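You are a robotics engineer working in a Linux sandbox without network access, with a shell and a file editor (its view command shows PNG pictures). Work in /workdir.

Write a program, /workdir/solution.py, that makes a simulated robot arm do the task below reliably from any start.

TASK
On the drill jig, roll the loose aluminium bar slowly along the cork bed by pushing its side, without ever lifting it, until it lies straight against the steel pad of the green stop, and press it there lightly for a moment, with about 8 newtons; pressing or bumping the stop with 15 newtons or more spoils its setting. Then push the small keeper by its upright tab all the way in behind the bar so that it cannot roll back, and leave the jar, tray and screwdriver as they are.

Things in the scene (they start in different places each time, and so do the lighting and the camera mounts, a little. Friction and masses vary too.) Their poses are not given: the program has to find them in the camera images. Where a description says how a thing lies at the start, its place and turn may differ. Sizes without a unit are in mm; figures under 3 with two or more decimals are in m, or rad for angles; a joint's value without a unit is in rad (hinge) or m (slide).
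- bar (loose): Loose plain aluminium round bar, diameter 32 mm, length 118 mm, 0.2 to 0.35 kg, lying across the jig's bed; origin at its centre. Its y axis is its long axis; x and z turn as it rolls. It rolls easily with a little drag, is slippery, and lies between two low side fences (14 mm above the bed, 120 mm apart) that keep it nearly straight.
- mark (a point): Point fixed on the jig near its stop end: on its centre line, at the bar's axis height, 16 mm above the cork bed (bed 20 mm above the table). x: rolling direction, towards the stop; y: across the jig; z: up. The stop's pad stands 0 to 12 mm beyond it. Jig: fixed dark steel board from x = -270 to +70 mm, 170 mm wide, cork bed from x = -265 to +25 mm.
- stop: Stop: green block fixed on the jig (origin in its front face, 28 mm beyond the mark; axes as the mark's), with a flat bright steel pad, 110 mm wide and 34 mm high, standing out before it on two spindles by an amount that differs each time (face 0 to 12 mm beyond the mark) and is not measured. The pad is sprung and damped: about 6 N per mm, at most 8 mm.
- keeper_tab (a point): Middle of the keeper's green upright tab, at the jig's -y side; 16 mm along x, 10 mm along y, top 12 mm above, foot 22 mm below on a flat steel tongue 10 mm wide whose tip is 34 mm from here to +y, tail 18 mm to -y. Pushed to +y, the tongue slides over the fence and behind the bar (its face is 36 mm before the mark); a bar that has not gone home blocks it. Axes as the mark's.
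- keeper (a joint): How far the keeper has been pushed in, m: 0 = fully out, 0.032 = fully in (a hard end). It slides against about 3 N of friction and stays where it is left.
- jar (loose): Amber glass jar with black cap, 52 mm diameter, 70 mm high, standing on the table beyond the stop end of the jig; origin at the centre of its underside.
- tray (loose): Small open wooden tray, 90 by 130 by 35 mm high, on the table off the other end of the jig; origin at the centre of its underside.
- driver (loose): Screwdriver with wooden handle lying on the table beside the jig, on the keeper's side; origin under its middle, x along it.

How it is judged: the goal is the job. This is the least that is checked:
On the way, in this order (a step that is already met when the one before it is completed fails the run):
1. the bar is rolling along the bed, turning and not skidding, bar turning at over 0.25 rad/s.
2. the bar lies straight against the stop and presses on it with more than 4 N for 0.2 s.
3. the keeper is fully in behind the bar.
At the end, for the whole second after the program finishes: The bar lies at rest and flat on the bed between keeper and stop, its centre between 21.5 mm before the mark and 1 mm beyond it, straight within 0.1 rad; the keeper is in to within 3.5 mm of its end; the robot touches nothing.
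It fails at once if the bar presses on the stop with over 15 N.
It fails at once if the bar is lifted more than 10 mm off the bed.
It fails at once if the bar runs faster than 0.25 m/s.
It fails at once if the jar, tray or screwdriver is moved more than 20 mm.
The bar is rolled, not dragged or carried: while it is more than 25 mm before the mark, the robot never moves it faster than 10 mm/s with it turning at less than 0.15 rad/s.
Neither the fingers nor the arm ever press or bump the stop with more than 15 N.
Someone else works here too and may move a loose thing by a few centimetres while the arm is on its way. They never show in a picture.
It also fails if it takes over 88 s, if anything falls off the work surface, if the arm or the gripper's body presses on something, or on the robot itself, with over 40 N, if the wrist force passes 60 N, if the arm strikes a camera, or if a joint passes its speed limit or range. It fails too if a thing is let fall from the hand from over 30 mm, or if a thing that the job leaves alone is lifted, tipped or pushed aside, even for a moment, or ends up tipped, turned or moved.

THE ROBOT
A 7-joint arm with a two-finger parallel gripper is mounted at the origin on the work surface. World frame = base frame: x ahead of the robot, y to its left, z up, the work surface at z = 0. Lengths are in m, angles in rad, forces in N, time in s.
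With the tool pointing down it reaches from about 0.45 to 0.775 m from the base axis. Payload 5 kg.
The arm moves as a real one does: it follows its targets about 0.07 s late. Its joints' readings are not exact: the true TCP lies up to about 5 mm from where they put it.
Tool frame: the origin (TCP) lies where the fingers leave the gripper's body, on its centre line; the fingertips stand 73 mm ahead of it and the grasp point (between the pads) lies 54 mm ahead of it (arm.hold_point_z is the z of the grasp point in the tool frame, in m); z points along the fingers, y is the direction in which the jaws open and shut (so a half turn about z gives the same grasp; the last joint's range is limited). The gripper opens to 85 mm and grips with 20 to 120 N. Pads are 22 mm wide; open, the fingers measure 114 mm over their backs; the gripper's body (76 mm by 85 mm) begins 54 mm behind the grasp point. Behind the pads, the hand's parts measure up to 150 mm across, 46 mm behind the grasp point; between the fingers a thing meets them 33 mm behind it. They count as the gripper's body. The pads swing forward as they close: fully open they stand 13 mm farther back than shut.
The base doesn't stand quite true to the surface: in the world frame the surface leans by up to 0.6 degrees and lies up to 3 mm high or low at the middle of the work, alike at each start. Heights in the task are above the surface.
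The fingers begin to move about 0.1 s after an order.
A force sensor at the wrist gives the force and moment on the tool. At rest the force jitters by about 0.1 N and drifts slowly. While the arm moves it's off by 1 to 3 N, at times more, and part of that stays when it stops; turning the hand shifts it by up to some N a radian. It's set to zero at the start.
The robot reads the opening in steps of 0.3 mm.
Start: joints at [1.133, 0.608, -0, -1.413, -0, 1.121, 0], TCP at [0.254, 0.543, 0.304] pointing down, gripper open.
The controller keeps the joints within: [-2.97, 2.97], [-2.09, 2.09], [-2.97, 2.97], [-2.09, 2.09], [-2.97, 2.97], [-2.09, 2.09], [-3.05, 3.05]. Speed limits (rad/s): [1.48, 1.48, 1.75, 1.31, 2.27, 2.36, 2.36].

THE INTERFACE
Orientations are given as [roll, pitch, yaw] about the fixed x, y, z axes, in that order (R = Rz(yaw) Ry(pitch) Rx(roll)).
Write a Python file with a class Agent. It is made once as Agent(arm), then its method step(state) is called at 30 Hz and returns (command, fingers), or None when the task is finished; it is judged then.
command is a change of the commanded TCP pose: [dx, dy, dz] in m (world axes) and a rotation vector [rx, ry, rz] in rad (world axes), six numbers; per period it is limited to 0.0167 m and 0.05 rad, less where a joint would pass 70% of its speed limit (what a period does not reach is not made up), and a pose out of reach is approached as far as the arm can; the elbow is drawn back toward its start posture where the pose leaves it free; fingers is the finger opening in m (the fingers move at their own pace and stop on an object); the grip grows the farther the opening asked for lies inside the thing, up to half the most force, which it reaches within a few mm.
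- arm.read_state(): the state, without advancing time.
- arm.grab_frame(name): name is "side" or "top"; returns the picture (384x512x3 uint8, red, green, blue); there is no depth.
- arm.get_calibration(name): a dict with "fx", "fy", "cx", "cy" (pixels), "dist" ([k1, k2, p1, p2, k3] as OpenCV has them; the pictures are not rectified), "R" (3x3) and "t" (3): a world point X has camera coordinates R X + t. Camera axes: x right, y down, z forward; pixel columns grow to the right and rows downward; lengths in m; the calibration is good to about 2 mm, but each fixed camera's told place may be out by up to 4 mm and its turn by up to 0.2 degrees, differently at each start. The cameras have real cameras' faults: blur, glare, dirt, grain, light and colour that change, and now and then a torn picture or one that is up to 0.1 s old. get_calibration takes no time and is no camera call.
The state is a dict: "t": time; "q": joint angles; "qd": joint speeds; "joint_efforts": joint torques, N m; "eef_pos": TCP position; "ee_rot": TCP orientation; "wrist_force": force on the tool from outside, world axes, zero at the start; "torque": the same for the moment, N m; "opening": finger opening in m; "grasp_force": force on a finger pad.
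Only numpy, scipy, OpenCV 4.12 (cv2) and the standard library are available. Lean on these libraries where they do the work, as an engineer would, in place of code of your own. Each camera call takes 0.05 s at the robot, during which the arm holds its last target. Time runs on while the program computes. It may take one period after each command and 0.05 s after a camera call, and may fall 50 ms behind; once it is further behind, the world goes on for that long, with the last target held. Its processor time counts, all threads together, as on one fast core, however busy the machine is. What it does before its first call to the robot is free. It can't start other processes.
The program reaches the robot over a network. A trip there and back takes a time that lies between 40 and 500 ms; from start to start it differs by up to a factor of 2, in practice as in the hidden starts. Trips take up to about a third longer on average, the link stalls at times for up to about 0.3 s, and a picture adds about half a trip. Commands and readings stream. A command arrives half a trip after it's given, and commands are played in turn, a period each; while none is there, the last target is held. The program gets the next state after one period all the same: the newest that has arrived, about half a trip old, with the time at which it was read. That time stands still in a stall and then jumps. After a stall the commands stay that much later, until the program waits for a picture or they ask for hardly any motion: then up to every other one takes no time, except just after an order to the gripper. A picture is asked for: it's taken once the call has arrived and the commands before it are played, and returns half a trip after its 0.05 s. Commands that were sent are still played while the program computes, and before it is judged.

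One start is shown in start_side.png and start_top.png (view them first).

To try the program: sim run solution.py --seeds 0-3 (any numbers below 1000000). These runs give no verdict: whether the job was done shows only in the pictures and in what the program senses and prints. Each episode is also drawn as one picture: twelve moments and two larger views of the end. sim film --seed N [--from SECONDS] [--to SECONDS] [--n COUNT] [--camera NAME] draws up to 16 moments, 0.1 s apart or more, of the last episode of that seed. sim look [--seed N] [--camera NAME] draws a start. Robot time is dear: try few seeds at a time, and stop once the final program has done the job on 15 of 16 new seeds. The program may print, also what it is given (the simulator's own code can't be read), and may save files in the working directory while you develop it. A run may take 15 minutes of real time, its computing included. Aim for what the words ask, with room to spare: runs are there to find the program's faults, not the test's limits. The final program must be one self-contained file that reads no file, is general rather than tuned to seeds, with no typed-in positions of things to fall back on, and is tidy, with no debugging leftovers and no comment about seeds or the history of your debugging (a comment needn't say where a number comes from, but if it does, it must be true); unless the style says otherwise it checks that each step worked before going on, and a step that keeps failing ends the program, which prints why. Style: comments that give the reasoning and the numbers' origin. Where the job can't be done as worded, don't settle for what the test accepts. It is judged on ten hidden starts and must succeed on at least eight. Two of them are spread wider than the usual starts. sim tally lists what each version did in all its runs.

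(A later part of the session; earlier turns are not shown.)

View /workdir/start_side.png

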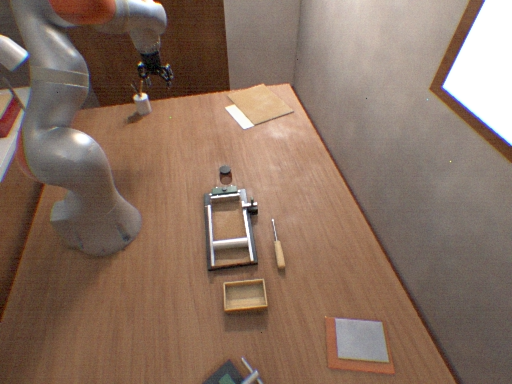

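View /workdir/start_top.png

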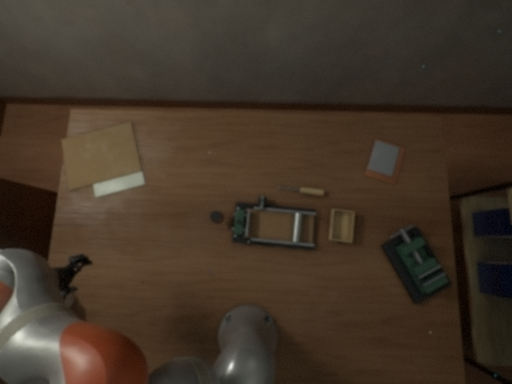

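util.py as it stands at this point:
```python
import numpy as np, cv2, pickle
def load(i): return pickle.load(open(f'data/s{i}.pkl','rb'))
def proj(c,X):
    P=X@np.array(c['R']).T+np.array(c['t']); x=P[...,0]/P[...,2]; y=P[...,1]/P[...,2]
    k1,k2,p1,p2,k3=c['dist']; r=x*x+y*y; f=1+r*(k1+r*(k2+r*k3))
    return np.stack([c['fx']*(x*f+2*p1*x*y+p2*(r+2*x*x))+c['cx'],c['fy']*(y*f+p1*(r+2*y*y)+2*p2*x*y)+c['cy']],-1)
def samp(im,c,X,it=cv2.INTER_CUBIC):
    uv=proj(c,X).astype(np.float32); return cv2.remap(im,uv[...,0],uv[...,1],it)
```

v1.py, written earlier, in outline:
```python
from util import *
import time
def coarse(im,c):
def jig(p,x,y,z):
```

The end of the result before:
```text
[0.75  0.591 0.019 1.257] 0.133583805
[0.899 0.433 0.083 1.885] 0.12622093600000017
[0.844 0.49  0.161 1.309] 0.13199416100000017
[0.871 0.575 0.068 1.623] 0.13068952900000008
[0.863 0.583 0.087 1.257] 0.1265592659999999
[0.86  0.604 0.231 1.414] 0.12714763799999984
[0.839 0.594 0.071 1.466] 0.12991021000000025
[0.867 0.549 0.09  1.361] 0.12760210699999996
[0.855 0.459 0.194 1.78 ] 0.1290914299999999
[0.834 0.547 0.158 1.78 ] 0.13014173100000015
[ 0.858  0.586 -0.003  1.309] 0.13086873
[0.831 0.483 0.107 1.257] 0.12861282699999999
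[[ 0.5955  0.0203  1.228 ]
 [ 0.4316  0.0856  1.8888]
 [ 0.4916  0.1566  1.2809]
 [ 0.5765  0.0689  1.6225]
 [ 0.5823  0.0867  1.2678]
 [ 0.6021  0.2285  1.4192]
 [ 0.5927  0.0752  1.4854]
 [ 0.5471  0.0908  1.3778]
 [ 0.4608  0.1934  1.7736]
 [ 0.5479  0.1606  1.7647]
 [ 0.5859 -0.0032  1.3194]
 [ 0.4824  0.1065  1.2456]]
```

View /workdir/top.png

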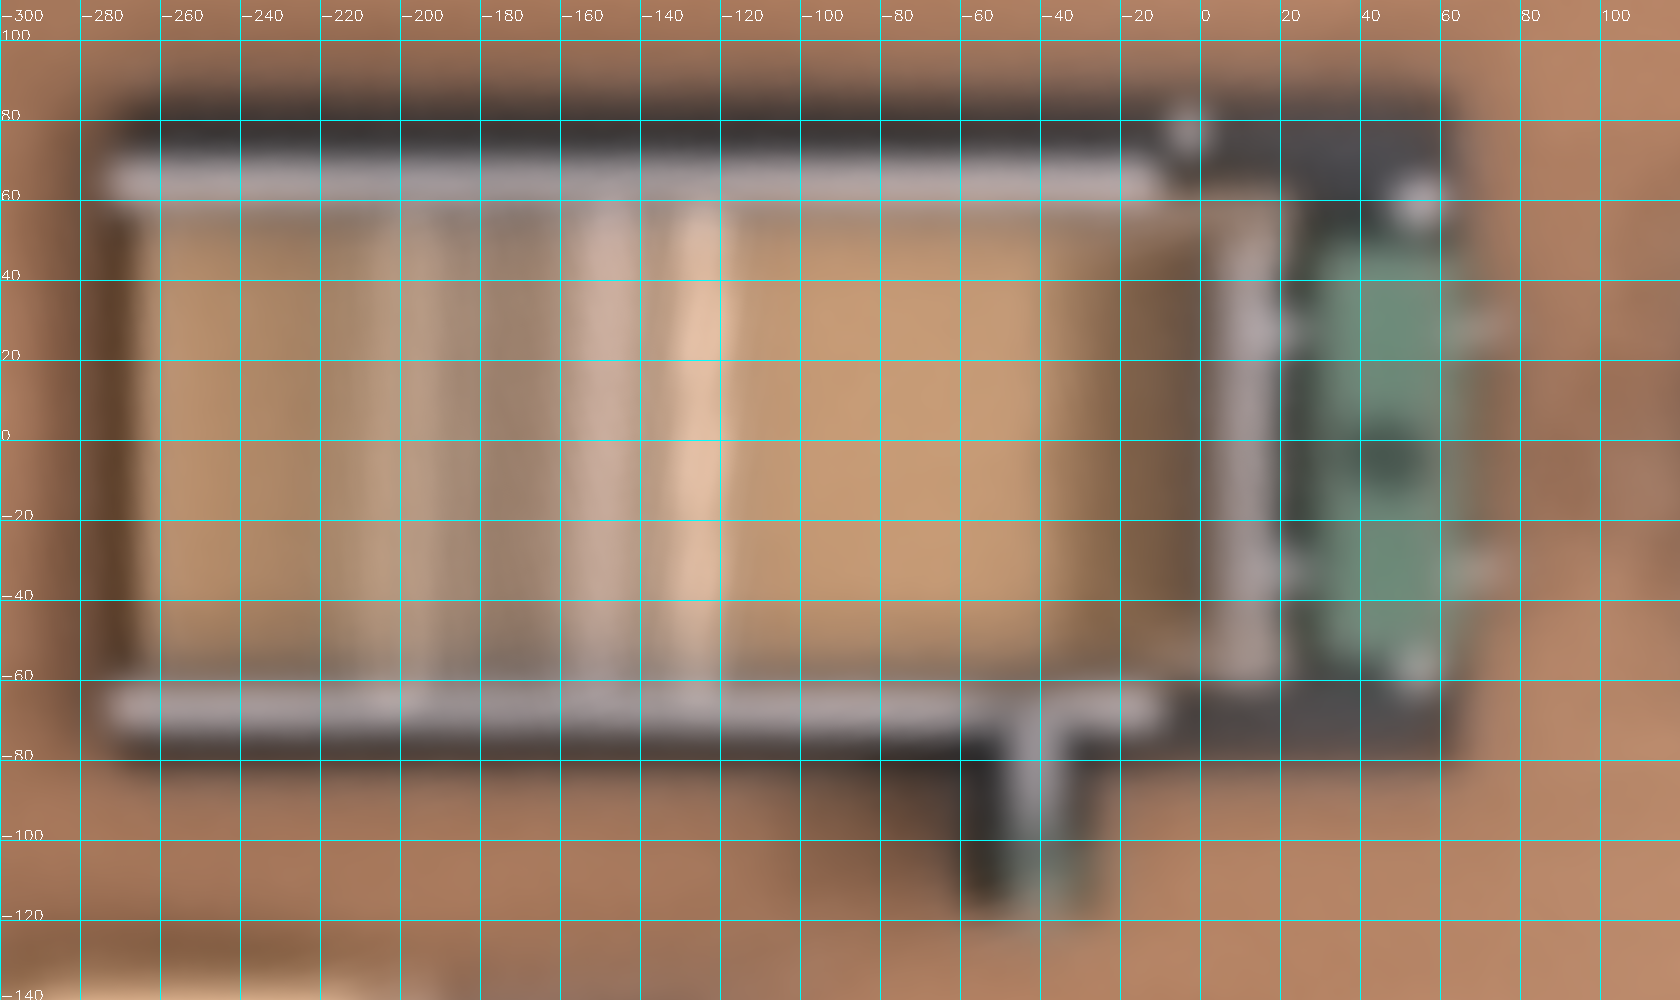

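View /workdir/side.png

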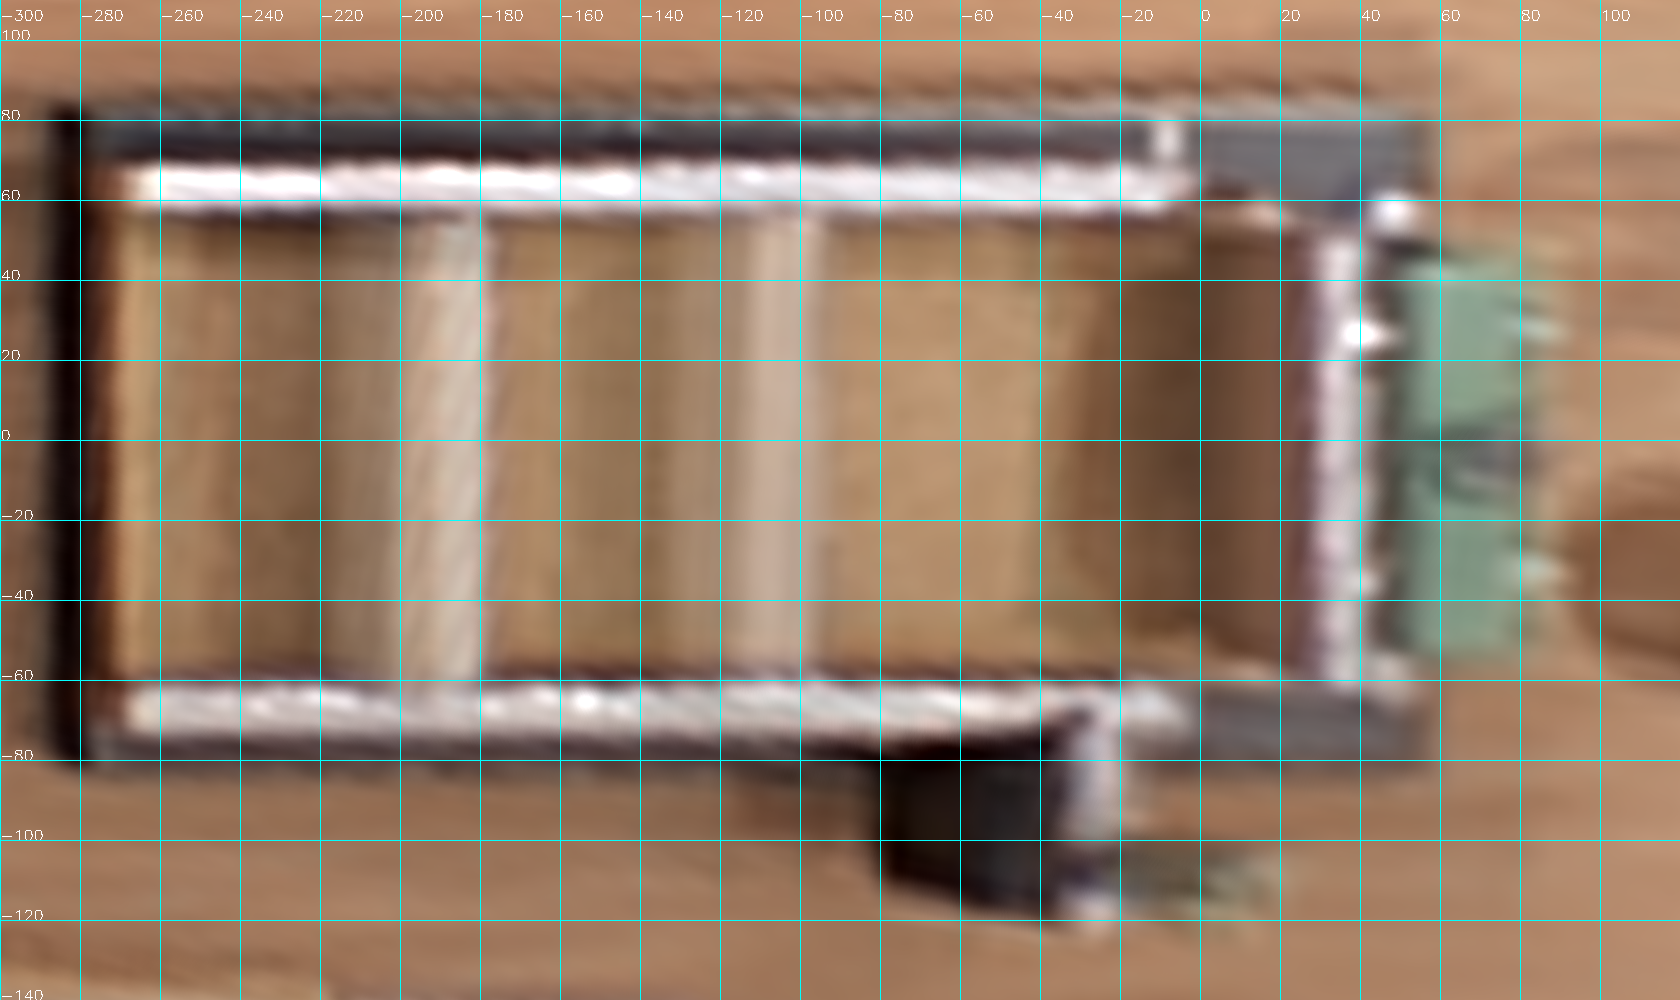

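```bash
cd /workdir; cat > v2.py <<'E'
from util import *
from v1 import jig
from scipy.optimize import least_squares
import time
cv2.setNumThreads(1)
G0=dict(bz=17,fo=70,f0=-268,f1=-10,gw=16,gy=-115,gz=38,ty=-97,tz=44,s1=58,sw=50,sz=58)
def boxes(g):
    return np.array([(-270,70,-85,85,0,g['bz']),(-265,25,-60,60,g['bz'],20),(28,g['s1'],-g['sw'],g['sw'],g['bz'],g['sz']),(6,14,-55,55,21,55),
     (g['f0'],g['f1'],60,g['fo'],g['bz'],34),(g['f0'],g['f1'],-g['fo'],-60,g['bz'],34),(-41-g['gw'],-41+g['gw'],g['gy'],-g['fo'],0,g['gz']),
     (-46,-36,g['ty']-18,g['ty']+34,g['tz']-6,g['tz']),(-49,-33,g['ty']-5,g['ty']+5,g['tz'],g['tz']+34)])*1e-3
def corners(B): return np.array([[(b[i],b[j],b[k]) for k in(4,5) for i,j in((0,2),(1,2),(1,3),(0,3))] for b in B])
class Fit:
  def __init__(s,im,c,p):
    s.c=c; C=corners(boxes(G0)); uv=proj(c,jig(p,*C.reshape(-1,3).T))
    s.lo=np.floor(uv.min(0)-5).astype(int); hi=np.ceil(uv.max(0)+5).astype(int); s.sz=hi-s.lo
    f=np.log(im[s.lo[1]:hi[1],s.lo[0]:hi[0]]+8)
    f=np.stack([f.mean(-1)*.5,f[...,0]-f[...,2],f[...,0]-f[...,1]],-1)
    m=np.zeros(f.shape[:2],np.uint8); cv2.fillConvexPoly(m,cv2.convexHull(np.round(uv-s.lo).astype(np.int32)),1); m=cv2.dilate(m,np.ones((7,7),np.uint8))
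    q=proj(c,jig(p,np.array([-.24,0,0,-.24]),np.array([-.05,-.05,.05,.05]),.03)); cv2.fillConvexPoly(m,np.round(q-s.lo).astype(np.int32),0)
    s.m=m>0; s.f=f; s.y=f[s.m]
  def res(s,p,g=G0,show=False):
    C=corners(boxes(g)); uv=proj(s.c,jig(p,C[...,0],C[...,1],C[...,2])); K=4
    uv=np.round(((uv-s.lo+.5)*K-.5)*16).astype(np.int32); L=np.zeros(s.sz[::-1]*K,np.uint8)
    for i,u in enumerate(uv):
      cv2.fillConvexPoly(L,cv2.convexHull(u),2*i+1,shift=4); cv2.fillConvexPoly(L,u[4:],2*i+2,shift=4)
    A=np.stack([cv2.GaussianBlur(cv2.resize((L==i).astype(np.float32),tuple(s.sz),interpolation=cv2.INTER_AREA),(0,0),.8)[s.m] for i in range(2*len(uv)+1)],1).astype(float)
    col=np.linalg.solve(A.T@A+.05*np.eye(A.shape[1]),A.T@(s.y-s.y.mean(0))); r=A@col+s.y.mean(0)-s.y
    return r.ravel()/s.y.std(0).mean()
D=[load(i) for i in range(12)];P=np.load('P.npy')
F=[(Fit(np.mean(d[n],0).astype(np.float32),d['cal'][n],p)) for d,p in zip(D,P) for n in('top','side')]
Q=[p.copy() for p in P for _ in (0,1)]
def gn(f,x,h,n):
  for _ in range(n):
    r=f(x);J=np.stack([(f(x+e)-f(x-e))/2 for e in np.diag(h)],1); x=x-np.clip(np.linalg.lstsq(J,r,rcond=None)[0],-3,3)*h
  return x
g=dict(G0)
for it in range(4):
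  t=time.process_time()
  Q=[gn(lambda p:f.res(p,g),q,np.array([.0015,.0015,.01]),6) for f,q in zip(F,Q)]; t=time.process_time()-t
  v=gn(lambda v:np.concatenate([f.res(q,dict(zip(g,v))) for f,q in zip(F,Q)]),np.array(list(g.values()),float),np.ones(len(g))*1.5,2); g=dict(zip(g,v)); print(t/24,{k:round(float(x),1) for k,x in g.items()})
for i in range(12): print(np.round((Q[2*i]-P[i])*1e3,1),np.round((Q[2*i+1]-Q[2*i])*1e3,1),[round(np.mean(F[k].res(Q[k],g)**2),2) for k in(2*i,2*i+1)])
E
OMP_NUM_THREADS=1 python3 v2.py
```

```text
0.07380610391666668 {'bz': 16.6, 'fo': 71.6, 'f0': -269.7, 'f1': -7.4, 'gw': 16.4, 'gy': -114.4, 'gz': 34.1, 'ty': -97.5, 'tz': 48.2, 's1': 61.3, 'sw': 51.7, 'sz': 52.3}
0.07613952875 {'bz': 16.0, 'fo': 72.0, 'f0': -269.7, 'f1': -6.8, 'gw': 16.3, 'gy': -114.8, 'gz': 30.2, 'ty': -97.4, 'tz': 50.0, 's1': 63.0, 'sw': 52.3, 'sz': 50.8}
0.0743010269583333 {'bz': 15.5, 'fo': 72.1, 'f0': -269.5, 'f1': -6.2, 'gw': 16.3, 'gy': -114.7, 'gz': 30.3, 'ty': -97.2, 'tz': 50.2, 's1': 63.8, 'sw': 52.6, 'sz': 50.0}
0.07831947333333329 {'bz': 15.4, 'fo': 72.2, 'f0': -269.5, 'f1': -6.7, 'gw': 16.3, 'gy': -114.6, 'gz': 30.1, 'ty': -97.2, 'tz': 50.3, 's1': 64.4, 'sw': 52.7, 'sz': 49.5}
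[ 2.2  1.5 -2.9] [-7.1 -3.4  1.3] [np.float64(0.23), np.float64(0.2)]
[ 1.8 -3.6 -3.1] [  3.5 -11.6   0.7] [np.float64(0.16), np.float64(0.2)]
[0.2 0.2 3.3] [-0.8  2.9  3.8] [np.float64(0.19), np.float64(0.23)]
[ 0.7 -2.8  3.5] [-0.5  1.8  1.9] [np.float64(0.16), np.float64(0.33)]
[-0.1 -1.3  3.7] [-1.1  1.6  5.1] [np.float64(0.17), np.float64(0.26)]
[-0.3 -1.8 -1.5] [2.7 4.  0.1] [np.float64(0.19), np.float64(0.32)]
[ 0.6 -3.1  0.8] [ 3.1  1.3 -6.9] [np.float64(0.14), np.float64(0.19)]
[ 0.4 -1.5 -1.3] [-2.4  2.5 -2.1] [np.float64(0.17), np.float64(0.32)]
[ 1.2 -1.2 -2.8] [-2.2 -2.6 -1.3] [np.float64(0.17), np.float64(0.36)]
[ 0.7 -2.6 -4.8] [-8.3  0.1  8.3] [np.float64(0.16), np.float64(0.31)]
[ 0.5 -0.8 -2.1] [-3.1  6.3  9.8] [np.float64(0.14), np.float64(0.28)]
[-0.3  1.5  4.9] [ 6.6  1.  -7.9] [np.float64(0.23), np.float64(0.23)]
```

```bash
cd /workdir; cat > solution.py <<'E'
"""Roll the bar along the jig, press it on the stop, and push the keeper in behind it.

The cameras give 4 mm a pixel and may each be out by several mm, as may the arm. So the
pictures only say where to start each move; the bed's height, the stop and the keeper's
end are all found by touch. Lengths are in m unless marked otherwise. "Jig coordinates"
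have the mark's x and y, and z measured up from the table.
"""
from collections import deque

import cv2
import numpy as np
from scipy.ndimage import uniform_filter1d
from scipy.spatial.transform import Rotation

cv2.setNumThreads(1)    # all threads' time is charged, so more of them gain nothing

DT = 1 / 30
X, Y, Z = np.eye(3)

# From the task description.
BED_Z = 0.020
BED_START = -0.265
BAR_RADIUS = 0.016
PAD_FARTHEST = 0.012
PAD_STIFFNESS = 6000.0
PRESS_FORCE = 8.0
KEEPER_X = -0.041           # the 10 mm tongue's face is 36 mm before the mark
KEEPER_TRAVEL = 0.032
TIP_LENGTH = 0.073
FINGER_HALF_WIDTH = 0.011
FINGER_THICKNESS = 0.0145   # (114 mm over the backs - 85 mm opening) / 2

# Fitted to pictures of the jig: the tab's middle is 97 mm from the centre line when out.
TAB_OUTER_Y = -0.102
TAB_PUSH_Z = 0.060

PLACE_ERROR = 0.014
ROLL_OPENING = 0.045
TIP_CLEARANCE = 0.007
HOVER_Z = 0.105
WRIST_TO_TIP = 0.300
WRIST_REACH = (0.425, 0.770)

JIG_BOXES = 1e-3 * np.array([
    (-270, 70, -85, 85, 0, 16),        # board
    (-265, 25, -60, 60, 16, 20),       # cork bed
    (28, 63, -52, 52, 16, 52),         # stop
    (6, 14, -55, 55, 21, 55),          # pad, at the middle of its range
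    (-270, -7, 60, 72, 16, 34),        # fences
    (-270, -7, -72, -60, 16, 34),
    (-57, -25, -115, -72, 0, 34),      # keeper's guide
    (-46, -36, -115, -63, 42, 48),     # tongue
    (-49, -33, -102, -92, 48, 82),     # tab
])
JIG_CORNERS = np.array([[(b[i], b[j], b[k]) for k in (4, 5)
                         for i, j in ((0, 2), (1, 2), (1, 3), (0, 3))] for b in JIG_BOXES])


class Failure(Exception):
    """A step did not work and is not worth another try."""


def grid(xs, ys, z):
    x, y = np.meshgrid(xs, ys)
    return np.stack([x, y, np.full_like(x, z)], axis=-1)


def jig_axes(pose):
    return Rotation.from_euler("z", pose[2]).as_matrix()


def to_world(pose, points):
    return np.asarray(points) @ jig_axes(pose).T + (pose[0], pose[1], 0.0)


def to_jig(pose, points):
    return (np.asarray(points) - (pose[0], pose[1], 0.0)) @ jig_axes(pose)


class View:
    def __init__(self, arm, name, frames=3):
        self.cal = arm.get_calibration(name)
        picture = np.median([arm.grab_frame(name) for _ in range(frames)], axis=0)
        red, green, blue = np.log(picture.astype(np.float32) + 8).transpose(2, 0, 1)
        self.features = np.dstack([(red + green + blue) / 6, red - blue, red - green])
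        self.warmth = red - (green + blue) / 2

    def project(self, points):
        c = self.cal
        matrix = np.array([[c["fx"], 0, c["cx"]], [0, c["fy"], c["cy"]], [0, 0, 1]])
        pixels, _ = cv2.projectPoints(
            points.reshape(-1, 3), cv2.Rodrigues(np.array(c["R"], float))[0],
            np.array(c["t"], float), matrix, np.array(c["dist"], float))
        return pixels.reshape(*points.shape[:-1], 2)

    def warmth_at(self, points):
        return cv2.remap(self.warmth, self.project(points).astype(np.float32), None,
                         cv2.INTER_LINEAR, borderMode=cv2.BORDER_REPLICATE)


def search_jig(view):
    cell, half, middle = 0.005, 44, -0.100
    table = grid(np.arange(0.05, 1.05, cell), np.arange(-0.65, 0.65, cell), BED_Z)
    warmth = view.warmth_at(table)
    span = cell * np.arange(-half, half + 1)
    best_score, best_pose = -1.0, None
    for yaw in np.radians(np.arange(0, 360, 3)):
        x, y, _ = (to_jig((0, 0, yaw), grid(span, span, 0)) + middle * X).transpose(2, 0, 1)
        template = np.zeros(x.shape, np.float32)
        for i, (x0, x1, y0, y1, _, _) in enumerate(JIG_BOXES):
            template[(x > x0) & (x < x1) & (y > y0) & (y < y1)] = 0 if i == 1 else -1
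        match = cv2.matchTemplate(warmth, cv2.GaussianBlur(template, (0, 0), 1),
                                  cv2.TM_CCOEFF_NORMED)
        _, score, _, (col, row) = cv2.minMaxLoc(match)
        if score > best_score:
            mark = to_world((*table[row + half, col + half, :2], yaw), -middle * X)
            best_score, best_pose = score, np.array([mark[0], mark[1], yaw])
    return best_pose, best_score


def refine_jig(view, pose):
    fine = 4
    outline = view.project(to_world(pose, JIG_CORNERS)).reshape(-1, 2)
    mask = np.zeros(view.warmth.shape, np.uint8)
    cv2.fillConvexPoly(mask, cv2.convexHull(np.int32(outline.round())), 1)
    mask = cv2.dilate(mask, np.ones((7, 7), np.uint8))
    bed = view.project(to_world(pose, grid((-0.24, 0.0), (-0.05, 0.05), 0.03))).reshape(-1, 2)
    cv2.fillConvexPoly(mask, cv2.convexHull(np.int32(bed.round())), 0)
    left, top, width, height = cv2.boundingRect(mask)
    seen = view.features[mask > 0]
    seen = seen - seen.mean(axis=0)
    used = mask[top:top + height, left:left + width] > 0

    def misfit(trial):
        pixels = view.project(to_world(trial, JIG_CORNERS)) - (left, top)
        boxes = np.int32(np.round(((pixels + 0.5) * fine - 0.5) * 16))
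        labels = np.zeros((height * fine, width * fine), np.uint8)
        for i, box in enumerate(boxes):
            cv2.fillConvexPoly(labels, cv2.convexHull(box), 2 * i + 1, shift=4)
            cv2.fillConvexPoly(labels, box[4:], 2 * i + 2, shift=4)
        cover = []
        for label in range(2 * len(boxes) + 1):
            share = cv2.resize(np.float32(labels == label), (width, height),
                               interpolation=cv2.INTER_AREA)
            cover.append(cv2.GaussianBlur(share, (0, 0), 0.8)[used])
        cover = np.array(cover, float)
        colours = np.linalg.solve(cover @ cover.T + 0.05 * np.eye(len(cover)), cover @ seen)
        return (cover.T @ colours - seen).ravel()

    steps = np.array([0.0015, 0.0015, 0.01])
    for _ in range(10):
        slopes = np.column_stack([(misfit(pose + s) - misfit(pose - s)) / 2
                                  for s in np.diag(steps)])
        change = np.linalg.lstsq(slopes, misfit(pose), rcond=None)[0]
        pose = pose - steps * np.clip(change, -3, 3)
    return pose, 1 - np.mean(misfit(pose) ** 2) / np.mean(seen ** 2)


def locate_jig(top, side):
    rough, score = search_jig(top)
    if score < 0.5:
        rough, score = search_jig(side)
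    if score < 0.5:
        return None
    (a, fit_a), (b, fit_b) = refine_jig(top, rough), refine_jig(side, rough)
    if np.linalg.norm(a[:2] - b[:2]) < 0.025 and abs(a[2] - b[2]) < 0.04:
        return (a + b) / 2
    if max(fit_a, fit_b) > 0.7:
        return a if fit_a > fit_b else b
    return None


def locate_bar(view, pose, up_to):
    xs = np.arange(BED_START, up_to, 0.001)
    ys = np.arange(-0.045, 0.046, 0.003)
    profile = np.median(view.warmth_at(to_world(pose, grid(xs, ys, BED_Z + BAR_RADIUS))), axis=0)
    band = uniform_filter1d(profile, 30, mode="nearest")
    i = int(np.argmin(band))
    cork = np.percentile(profile, 75)
    return xs[i] if cork - band[i] > 0.05 else None


class Agent:
    def __init__(self, arm):
        self.arm = arm
        self.state = None
        self.readings = deque(maxlen=60)
        self.fingers = ROLL_OPENING
        self.jig = None
        self.tip = self.turn = None
        self.script = self.job()

    def step(self, state):
        if self.state is None:
            self.tip, self.turn = self.tip_pose(state)
        if self.state is None or state["t"] > self.state["t"]:
            self.readings.append(state)
        self.state = state
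        try:
            return next(self.script, None)
        except Failure as why:
            print(f"Gave up: {why}.")
            return None

    @staticmethod
    def tip_pose(state):
        turn = Rotation.from_euler("xyz", state["ee_rot"])
        return state["eef_pos"] + turn.apply(TIP_LENGTH * Z), turn

    def where(self):
        return to_jig(self.jig, self.tip_pose(self.state)[0])

    def aim(self):
        return to_jig(self.jig, self.tip)

    def force(self, count):
        latest = list(self.readings)[-count:]
        return np.mean([s["wrist_force"] for s in latest], axis=0) @ jig_axes(self.jig)

    def send(self, tip, turn):
        shift = tip - self.tip - turn.apply(TIP_LENGTH * Z) + self.turn.apply(TIP_LENGTH * Z)
        twist = (turn * self.turn.inv()).as_rotvec()
        self.tip, self.turn = tip, turn
        return np.concatenate([shift, twist]), self.fingers

    def rest(self, seconds=0.3):
        since = self.state["t"] + 0.15
        deadline = since + seconds + 2.0
        place = self.where()
        while self.state["t"] < min(since + seconds, deadline):
            yield self.send(self.tip, self.turn)
            if np.linalg.norm(self.where() - place) > 0.0002:
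                place, since = self.where(), max(since, self.state["t"])
        return self.force(6)

    def move(self, goal, speed, turn=None):
        def polar(p):
            return np.array([np.hypot(p[0], p[1]), np.arctan2(p[1], p[0]), p[2]])

        goal = to_world(self.jig, goal)
        start, end, first_turn = polar(self.tip), polar(goal), self.turn
        twist = np.zeros(3) if turn is None else (turn * first_turn.inv()).as_rotvec()
        seconds = max(np.linalg.norm(goal - self.tip) / speed, np.linalg.norm(twist) / 0.4, 0.4)
        for u in np.linspace(0, 1, int(seconds / DT) + 1)[1:]:
            share = (1 - np.cos(np.pi * u)) / 2
            radius, angle, z = start + share * (end - start)
            yield self.send(np.array([radius * np.cos(angle), radius * np.sin(angle), z]),
                            Rotation.from_rotvec(share * twist) * first_turn)

    def push(self, direction, distance, speed, limit, zero):
        start, aim = self.where(), self.aim()
        lead = 0.0004 + 0.25 * speed
        deadline = self.state["t"] + 2.5 * distance / speed + 2.0
        sent = rate = 0.0
        while sent < distance and self.state["t"] < deadline:
            if (zero - self.force(2)) @ direction > limit:
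                return True
            room = (self.where() - start) @ direction + lead - sent
            rate = np.clip(room / DT, 0, min(speed, rate + speed / 8))
            sent = min(distance, sent + rate * DT)
            yield self.send(to_world(self.jig, aim + sent * direction), self.turn)
        return False

    def hand_turn(self, start, end):
        path = to_world(self.jig, np.linspace(start, end, 12))
        radii = np.hypot(path[:, 0], path[:, 1])
        shifts = np.clip(radii, *WRIST_REACH) - radii
        worst = np.argmax(np.abs(shifts))
        outward = path[worst] * (1, 1, 0) / radii[worst]
        lean = np.arcsin(np.clip(shifts[worst] / WRIST_TO_TIP, -0.35, 0.35))
        yaw = self.jig[2]
        if abs((yaw - np.arctan2(outward[1], outward[0]) + np.pi) % (2 * np.pi) - np.pi) > 2.5:
            yaw += np.pi
        return (Rotation.from_rotvec(lean * np.cross(Z, outward))
                * Rotation.from_euler("xyz", (np.pi, 0, yaw)))

    def job(self):
        bar_x = self.survey()
        bed_z = yield from self.get_behind_bar(bar_x)
        yield from self.roll_and_press()
        yield from self.push_keeper(bed_z)

    def survey(self):
        for _ in range(4):
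            top, side = View(self.arm, "top"), View(self.arm, "side")
            self.jig = locate_jig(top, side)
            if self.jig is not None:
                bar_x = locate_bar(top, self.jig, -0.04)
                if bar_x is not None:
                    print(self.jig, bar_x)
                    return bar_x
        raise Failure("could not find the jig and the bar in the pictures")

    def get_behind_bar(self, bar_x):
        turn = self.hand_turn((BED_START, 0, 0), (KEEPER_X, 0, 0))
        yield from self.move((bar_x + 0.035, 0, HOVER_Z + 0.05), 0.2, turn)
        yield from self.move((bar_x + 0.035, 0, HOVER_Z), 0.08)
        yield from self.rest()
        print(self.state["t"], self.where() - self.aim())
        bar_x = locate_bar(View(self.arm, "side"), self.jig, bar_x + 0.07)
        print(bar_x)
        x = max(bar_x - 0.075, BED_START + 0.012)
        yield from self.move((x, 0, BED_Z + 0.05), 0.08)
        zero = yield from self.rest()
        hit = yield from self.push(-Z, 0.036, 0.02, 5, zero)
        zero = yield from self.rest()
        hit = yield from self.push(-Z, 0.032, 0.005, 4, zero)
        bed_z = self.where()[2]
        print(self.state["t"], hit, bed_z)
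        yield from self.move((x, 0, bed_z + TIP_CLEARANCE), 0.02)
        return bed_z

    def roll_and_press(self):
        zero = yield from self.rest()
        near = -2 * BAR_RADIUS - FINGER_HALF_WIDTH - PLACE_ERROR
        hit = yield from self.push(X, near - self.aim()[0], 0.02, 6, zero)
        zero = yield from self.rest()
        hit = yield from self.push(X, 2 * PLACE_ERROR + PAD_FARTHEST, 0.003, 4, zero)
        print(self.state["t"], hit, self.where())
        for _ in range(8):
            force = (zero - (yield from self.rest()))[0]
            print(force)
            if abs(force - PRESS_FORCE) < 0.7:
                break
            yield from self.move(self.aim() + X * np.clip((PRESS_FORCE - force) / PAD_STIFFNESS, -0.001, 0.0006), 0.002)
        yield from self.rest(0.5)
        yield from self.move(self.aim() - 0.003 * X, 0.0015)
        print((zero - (yield from self.rest())))
        yield from self.move(self.aim() - 0.010 * X, 0.015)
        yield from self.move((self.aim()[0], 0, HOVER_Z), 0.06)

    def push_keeper(self, bed_z):
        self.fingers = 0.0
        touch_y = TAB_OUTER_Y - FINGER_THICKNESS
        start = np.array([KEEPER_X, touch_y - PLACE_ERROR - 0.004, TAB_PUSH_Z + bed_z - BED_Z + 0.003])
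        turn = self.hand_turn(start, start + 0.06 * Y)
        yield from self.move((*start[:2], HOVER_Z), 0.1, turn)
        zero = yield from self.rest()
        hit = yield from self.push(-Z, HOVER_Z - start[2], 0.02, 5, zero)
        zero = yield from self.rest()
        hit = yield from self.push(Y, 0.07, 0.006, 9, zero)
        print(self.state["t"], hit, self.where())
        yield from self.rest()
        yield from self.move(self.aim() - 0.012 * Y, 0.015)
        yield from self.move((*self.aim()[:2], HOVER_Z + 0.05), 0.08)
E
cat > shim.py <<'E'

import pickle
_A=Agent
class _Arm:
    def __init__(s,a): s.a=a; s.fr=[]; s.t=0
    def get_calibration(s,n): return s.a.get_calibration(n)
    def read_state(s): return s.a.read_state()
    def grab_frame(s,n):
        f=s.a.grab_frame(n); s.fr.append((s.t,n,f)); return f
class Agent(_A):
    def __init__(s,arm):
        s.w=_Arm(arm); s.log=[]; _A.__init__(s,s.w)
    def step(s,st):
        s.w.t=st['t']
        r=_A.step(s,st)
        if s.jig is not None: s.log.append(np.r_[st['t'],s.where(),s.aim(),s.force(1),st['q'],st['opening'],st['torque']@jig_axes(s.jig)])
        if r is None:
            for n in ['side']*3+['top']*3: s.w.grab_frame(n)
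            cal={n:s.w.get_calibration(n) for n in('side','top')}
            k='%d'%(abs(cal['top']['t'][0])*1e7); print('log',k)
            pickle.dump(dict(log=np.array(s.log),fr=s.w.fr,cal=cal,jig=s.jig),open('data/r_%s.pkl'%k,'wb'))
        return r
E
cat > off.py <<'E'
from util import *; import solution as S, time
class A:
    def __init__(s,d): s.d=d; s.i=0
    def get_calibration(s,n): return s.d['cal'][n]
    def grab_frame(s,n): s.i+=1; return s.d[n][s.i%3]
if __name__=='__main__':
  P=np.load('P.npy'); np.set_printoptions(precision=1,suppress=True)
  for i in range(12):
    a=A(load(i)); t=time.process_time(); T,Sd=S.View(a,'top'),S.View(a,'side'); p=S.locate_jig(T,Sd); t=time.process_time()-t
    r,s=S.search_jig(T); r2,s2=S.search_jig(Sd)
    print(i,(p-P[i])*1e3,(r2-r)*1e3,'%.2f %.2f fit %.2f %.2f t %.2f bar %.3f %.3f'%(s,s2,S.refine_jig(T,r)[1],S.refine_jig(Sd,r)[1],t,S.locate_bar(T,p,-.04),S.locate_bar(Sd,p,-.04) or 0))
E
OMP_NUM_THREADS=1 python3 off.py; python3 -c "import matplotlib;print(matplotlib.__version__)"; cat solution.py shim.py > dev.py; sim run dev.py --seeds 0
```

```text
0 [-1.5 -0.3 -1.6] [ 0. 15.  0.] 0.75 0.74 fit 0.79 0.80 t 0.39 bar -0.135 -0.129
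1 [ 3.5 -9.3 -3.3] [0. 5. 0.] 0.89 0.73 fit 0.85 0.80 t 0.42 bar -0.175 -0.182
2 [-0.1  1.3  4.1] [ 0. 10.  0.] 0.81 0.77 fit 0.82 0.79 t 0.32 bar -0.156 -0.147
3 [ 0.3 -1.9  4. ] [-5. 20.  0.] 0.84 0.66 fit 0.84 0.70 t 0.38 bar -0.202 -0.193
4 [-1.  -0.5  7.3] [-5.  16.5 52.4] 0.84 0.68 fit 0.85 0.77 t 0.39 bar -0.155 -0.144
5 [ 0.8  0.1 -1.5] [ 229.6 -328.9  104.7] 0.84 0.39 fit 0.82 0.70 t 0.36 bar -0.207 -0.194
6 [ 2.  -2.7 -2.1] [ 5. 25.  0.] 0.81 0.76 fit 0.88 0.82 t 0.36 bar -0.120 -0.110
7 [-1.  -0.2 -2.1] [-10.1  21.   52.4] 0.83 0.48 fit 0.84 0.73 t 0.37 bar -0.182 -0.171
8 [-0.  -2.4 -3.8] [-5. 15.  0.] 0.83 0.60 fit 0.84 0.66 t 0.37 bar -0.128 -0.124
9 [-3.4 -2.6 -1.2] [-15.  15.   0.] 0.81 0.57 fit 0.85 0.71 t 0.38 bar -0.145 -0.138
10 [-1.2  2.5  3.3] [ 5. 20.  0.] 0.83 0.78 fit 0.88 0.73 t 0.35 bar -0.166 -0.152
11 [2.9 1.6 2. ] [15. 25.  0.] 0.79 0.71 fit 0.77 0.77 t 0.37 bar -0.198 -0.185
seed 0: ran (51.73 s, 0.38 s of it while the program computed)
  peaks (forces smoothed over 0.04 s; joint_speed as a share of its limit): {'wrist_N': 25.81, 'joint_speed': 0.48}
  printed:
    [0.59398197 0.02001031 1.22665436] -0.1349999999999999
    5.8917 [-4.34122344e-06 -2.36915188e-06 -1.17162351e-06]
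    -0.1289999999999999
    13.8083 True 0.019780616955532376
    27.3417 True [-4.56684253e-02  6.70382076e-06  2.67744607e-02]
    6.973171873866669
    7.592246407139412
    [-0.72913648  0.16319714  0.45567227]
    47.075 True [-0.04108319 -0.0863392   0.06293315]
    log 372386
seed 0 drawn, picture: /workdir/pics/film_13_0.png
1 run
Traceback (most recent call last):
  File "<string>", line 1, in <module>
    import matplotlib;print(matplotlib.__version__)
    ^^^^^^^^^^^^^^^^^
ModuleNotFoundError: No module named 'matplotlib'
```

```bash
cd /workdir; cat > plot.py <<'E'
import sys,pickle,numpy as np,cv2
d=pickle.load(open(f'data/r_{sys.argv[1]}.pkl','rb'));L=d['log']
if len(sys.argv)>2: L=L[(L[:,0]>float(sys.argv[2]))&(L[:,0]<float(sys.argv[3]))]
t=L[:,0];W,H=1700,330
def pan(Y,name):
    im=np.full((H,W,3),255,np.uint8);lo,hi=Y.min(),Y.max()
    px=lambda t_:60+(t_-t[0])/(t[-1]-t[0])*(W-80);py=lambda y:H-20-(y-lo)/(hi-lo)*(H-40)
    for v in np.linspace(lo,hi,7): cv2.line(im,(60,int(py(v))),(W,int(py(v))),(220,)*3);cv2.putText(im,'%.1f'%v,(0,int(py(v))),0,.45,0)
    for v in np.linspace(t[0],t[-1],16): cv2.line(im,(int(px(v)),0),(int(px(v)),H),(220,)*3);cv2.putText(im,'%.1f'%v,(int(px(v)),H-3),0,.45,0)
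    for y,c in zip(Y.T,[(0,0,255),(0,160,0),(255,0,0)]): cv2.polylines(im,[np.int32(np.c_[px(t),py(y)])],False,c)
    cv2.putText(im,name,(80,15),0,.6,0);return im
cv2.imwrite('p.png',np.vstack([pan((L[:,1:4]-L[-1,1:4])*1e3,'pos'),pan(np.clip((L[:,4:7]-L[:,1:4])*1e3,-8,8),'lead'),pan(L[:,7:10],'force')]))
E
python3 plot.py 372386; python3 -c "
import pickle,numpy as np
np.set_printoptions(precision=2,suppress=True,linewidth=150)
L=pickle.load(open('data/r_372386.pkl','rb'))['log'];L[:,1:7]*=1e3
for a,b in((13.5,14.3),(26.8,27.8),(46.7,47.5)): print(L[(L[:,0]>a)&(L[:,0]<b),:10])"
```

View /workdir/p.png

View /workdir/pics/film_13_0.png

```text
[[  13.54 -204.02   -0.     20.98 -204.     -0.     20.08    0.23    0.63    0.02]
 [  13.57 -204.      0.     20.81 -204.     -0.     19.92   -0.06    0.35   -0.03]
 [  13.59 -204.02   -0.     20.73 -204.     -0.     19.75    0.01    0.27   -0.09]
 [  13.64 -204.     -0.     20.49 -204.     -0.     19.58   -0.24    0.32   -0.25]
 [  13.68 -204.01   -0.     20.31 -204.     -0.     19.42   -0.01    0.22    0.03]
 [  13.71 -204.01    0.01   20.14 -204.     -0.     19.25   -0.17    0.27   -0.03]
 [  13.73 -204.01   -0.01   20.03 -204.     -0.     19.08    0.05    0.15   -0.02]
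 [  13.78 -204.     -0.01   19.85 -204.     -0.     18.92   -0.12    1.52    7.9 ]
 [  13.81 -204.01   -0.04   19.78 -204.     -0.     19.05   -0.19    2.97   12.75]
 [  13.84 -204.     -0.07   19.71 -204.     -0.     19.44   -0.22    4.05   17.32]
 [  13.88 -204.01   -0.09   19.64 -204.     -0.     20.07   -0.11    5.35   22.03]
 [  13.91 -204.     -0.11   19.58 -204.     -0.     20.88   -0.22    6.43   26.68]
 [  13.94 -204.01   -0.11   19.55 -204.     -0.     21.83   -0.21    6.74   26.73]
 [  13.97 -204.01   -0.09   19.6  -204.     -0.     22.85   -0.26    6.1    22.38]
 [  14.01 -204.01   -0.05   19.82 -204.     -0.     23.87   -0.03    3.31    8.58]
 [  14.03 -204.      0.     20.04 -204.     -0.     24.81    0.24    0.37   -0.73]
 [  14.07 -204.01    0.01   20.71 -204.     -0.     25.63    0.39    0.23   -0.04]
 [  14.11 -204.      0.04   21.51 -204.     -0.     26.25    0.18    0.26    0.16]
 [  14.13 -204.01    0.03   22.21 -204.     -0.     26.65    0.18    0.38   -0.29]
 [  14.18 -204.01    0.01   23.44 -204.     -0.     26.78    0.31    0.46    0.14]
 [  14.21 -204.     -0.     24.39 -204.     -0.     26.78    0.17    0.      0.26]
 [  14.24 -204.     -0.01   25.22 -204.     -0.     26.78   -0.08    0.39    0.14]
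 [  14.28 -204.     -0.03   25.91 -204.     -0.     26.78   -0.15    0.19    0.16]]
[[ 26.81 -46.77   0.    26.77 -46.16  -0.    26.78  -1.05   0.26   0.11]
 [ 26.83 -46.67  -0.01  26.78 -46.06  -0.    26.78  -1.     0.4    0.18]
 [ 26.88 -46.57  -0.    26.78 -45.96  -0.    26.78  -1.62   0.36   0.62]
 [ 26.91 -46.48   0.    26.78 -45.86  -0.    26.78  -1.68   0.42   0.73]
 [ 26.92 -46.47  -0.    26.78 -45.76   0.    26.78  -1.86   0.36   0.8 ]
 [ 26.92 -46.47  -0.    26.78 -45.66   0.    26.78  -1.86   0.36   0.8 ]
 [ 26.92 -46.47  -0.    26.78 -45.56   0.    26.78  -1.86   0.36   0.8 ]
 [ 26.92 -46.47  -0.    26.78 -45.46   0.    26.78  -1.86   0.36   0.8 ]
 [ 26.92 -46.47  -0.    26.78 -45.36   0.    26.78  -1.86   0.36   0.8 ]
 [ 26.92 -46.47  -0.    26.78 -45.26   0.    26.78  -1.86   0.36   0.8 ]
 [ 27.14 -46.19   0.01  26.79 -45.16  -0.    26.78  -2.97   0.46   1.14]
 [ 27.18 -46.18  -0.    26.79 -45.06  -0.    26.78  -2.85   0.44   1.19]
 [ 27.21 -46.17  -0.    26.79 -44.96  -0.    26.78  -3.29   0.68   1.28]
 [ 27.24 -46.07   0.01  26.79 -44.86  -0.    26.78  -3.43   0.58   1.4 ]
 [ 27.27 -45.94   0.01  26.79 -44.76  -0.    26.78  -4.2    0.35   1.42]
 [ 27.31 -45.8    0.01  26.78 -44.66  -0.    26.78  -4.92   0.36   1.41]
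 [ 27.34 -45.67   0.01  26.77 -44.66  -0.    26.78  -5.46   0.46   1.75]
 [ 27.38 -45.54   0.02  26.77 -44.66  -0.    26.78  -6.24   0.4    1.7 ]
 [ 27.41 -45.45   0.02  26.77 -44.66  -0.    26.78  -6.84   0.42   2.15]
 [ 27.44 -45.38   0.01  26.77 -44.66  -0.    26.78  -7.12   0.52   2.26]
 [ 27.48 -45.3    0.02  26.77 -44.66  -0.    26.78  -7.26   0.67   2.34]
 [ 27.51 -45.3    0.01  26.77 -44.66  -0.    26.78  -7.26   0.38   2.44]
 [ 27.54 -45.28   0.02  26.77 -44.66  -0.    26.78  -7.56   0.43   2.38]
 [ 27.57 -45.29   0.01  26.77 -44.66  -0.    26.78  -7.59   0.5    2.5 ]
 [ 27.61 -45.29   0.02  26.77 -44.66  -0.    26.78  -7.57   0.58   2.38]
 [ 27.64 -45.29   0.01  26.77 -44.66  -0.    26.78  -7.56   0.57   2.33]
 [ 27.68 -45.29   0.01  26.77 -44.66  -0.    26.78  -7.46   0.58   2.35]
 [ 27.7  -45.3    0.01  26.77 -44.66  -0.    26.78  -7.63   0.48   2.37]
 [ 27.74 -45.29  -0.    26.77 -44.66  -0.    26.78  -7.68   0.51   2.34]
 [ 27.77 -45.3    0.01  26.77 -44.66  -0.    26.78  -7.68   0.53   2.31]]
[[ 46.71 -41.08 -88.02  62.84 -41.   -86.35  62.78  -0.42  -2.82  -0.88]
 [ 46.74 -41.09 -87.82  62.83 -41.   -86.15  62.78  -0.78  -2.75  -0.98]
 [ 46.76 -41.08 -87.72  62.84 -41.   -85.95  62.78  -0.47  -2.73  -0.91]
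 [ 46.81 -41.08 -87.42  62.84 -41.   -85.75  62.78  -0.53  -2.9   -0.79]
 [ 46.84 -41.09 -87.22  62.83 -41.   -85.55  62.78  -0.31  -3.11  -0.94]
 [ 46.88 -41.1  -87.03  62.83 -41.   -85.35  62.78  -0.26  -3.05  -1.03]
 [ 46.91 -41.09 -86.83  62.83 -41.   -85.15  62.78  -0.26  -3.    -0.88]
 [ 46.94 -41.09 -86.63  62.84 -41.   -84.95  62.78  -0.41  -3.88  -1.3 ]
 [ 46.98 -41.07 -86.55  62.86 -41.   -84.75  62.78  -0.3   -6.13  -2.07]
 [ 47.01 -41.09 -86.47  62.89 -41.   -84.57  62.78  -0.46  -7.79  -3.06]
 [ 47.04 -41.09 -86.4   62.91 -41.   -84.5   62.78  -0.4   -9.66  -3.76]
 [ 47.08 -41.08 -86.34  62.93 -41.   -84.5   62.78  -0.36 -11.24  -4.43]
 [ 47.11 -41.1  -86.28  62.96 -41.   -84.5   62.78  -0.25 -12.97  -5.39]
 [ 47.14 -41.08 -86.22  62.99 -41.   -84.5   62.78   0.04 -14.83  -6.17]
 [ 47.17 -41.1  -86.16  63.01 -41.   -84.5   62.78   0.03 -16.66  -7.  ]
 [ 47.21 -41.11 -86.1   63.03 -41.   -84.5   62.78   0.19 -18.14  -8.18]
 [ 47.24 -41.09 -86.07  63.05 -41.   -84.5   62.78   0.29 -19.23  -8.84]
 [ 47.27 -41.1  -86.05  63.06 -41.   -84.5   62.78   0.4  -19.52  -9.  ]
 [ 47.31 -41.11 -86.05  63.06 -41.   -84.5   62.78   0.43 -19.78  -9.14]
 [ 47.34 -41.11 -86.05  63.07 -41.   -84.5   62.78   0.34 -19.72  -9.11]
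 [ 47.38 -41.11 -86.05  63.07 -41.   -84.5   62.78   0.46 -19.63  -9.04]
 [ 47.41 -41.1  -86.04  63.06 -41.   -84.5   62.78   0.33 -19.73  -8.92]
 [ 47.44 -41.1  -86.04  63.06 -41.   -84.5   62.78   0.41 -19.77  -9.01]
 [ 47.48 -41.1  -86.05  63.06 -41.   -84.5   62.78   0.3  -19.7   -8.94]]
```

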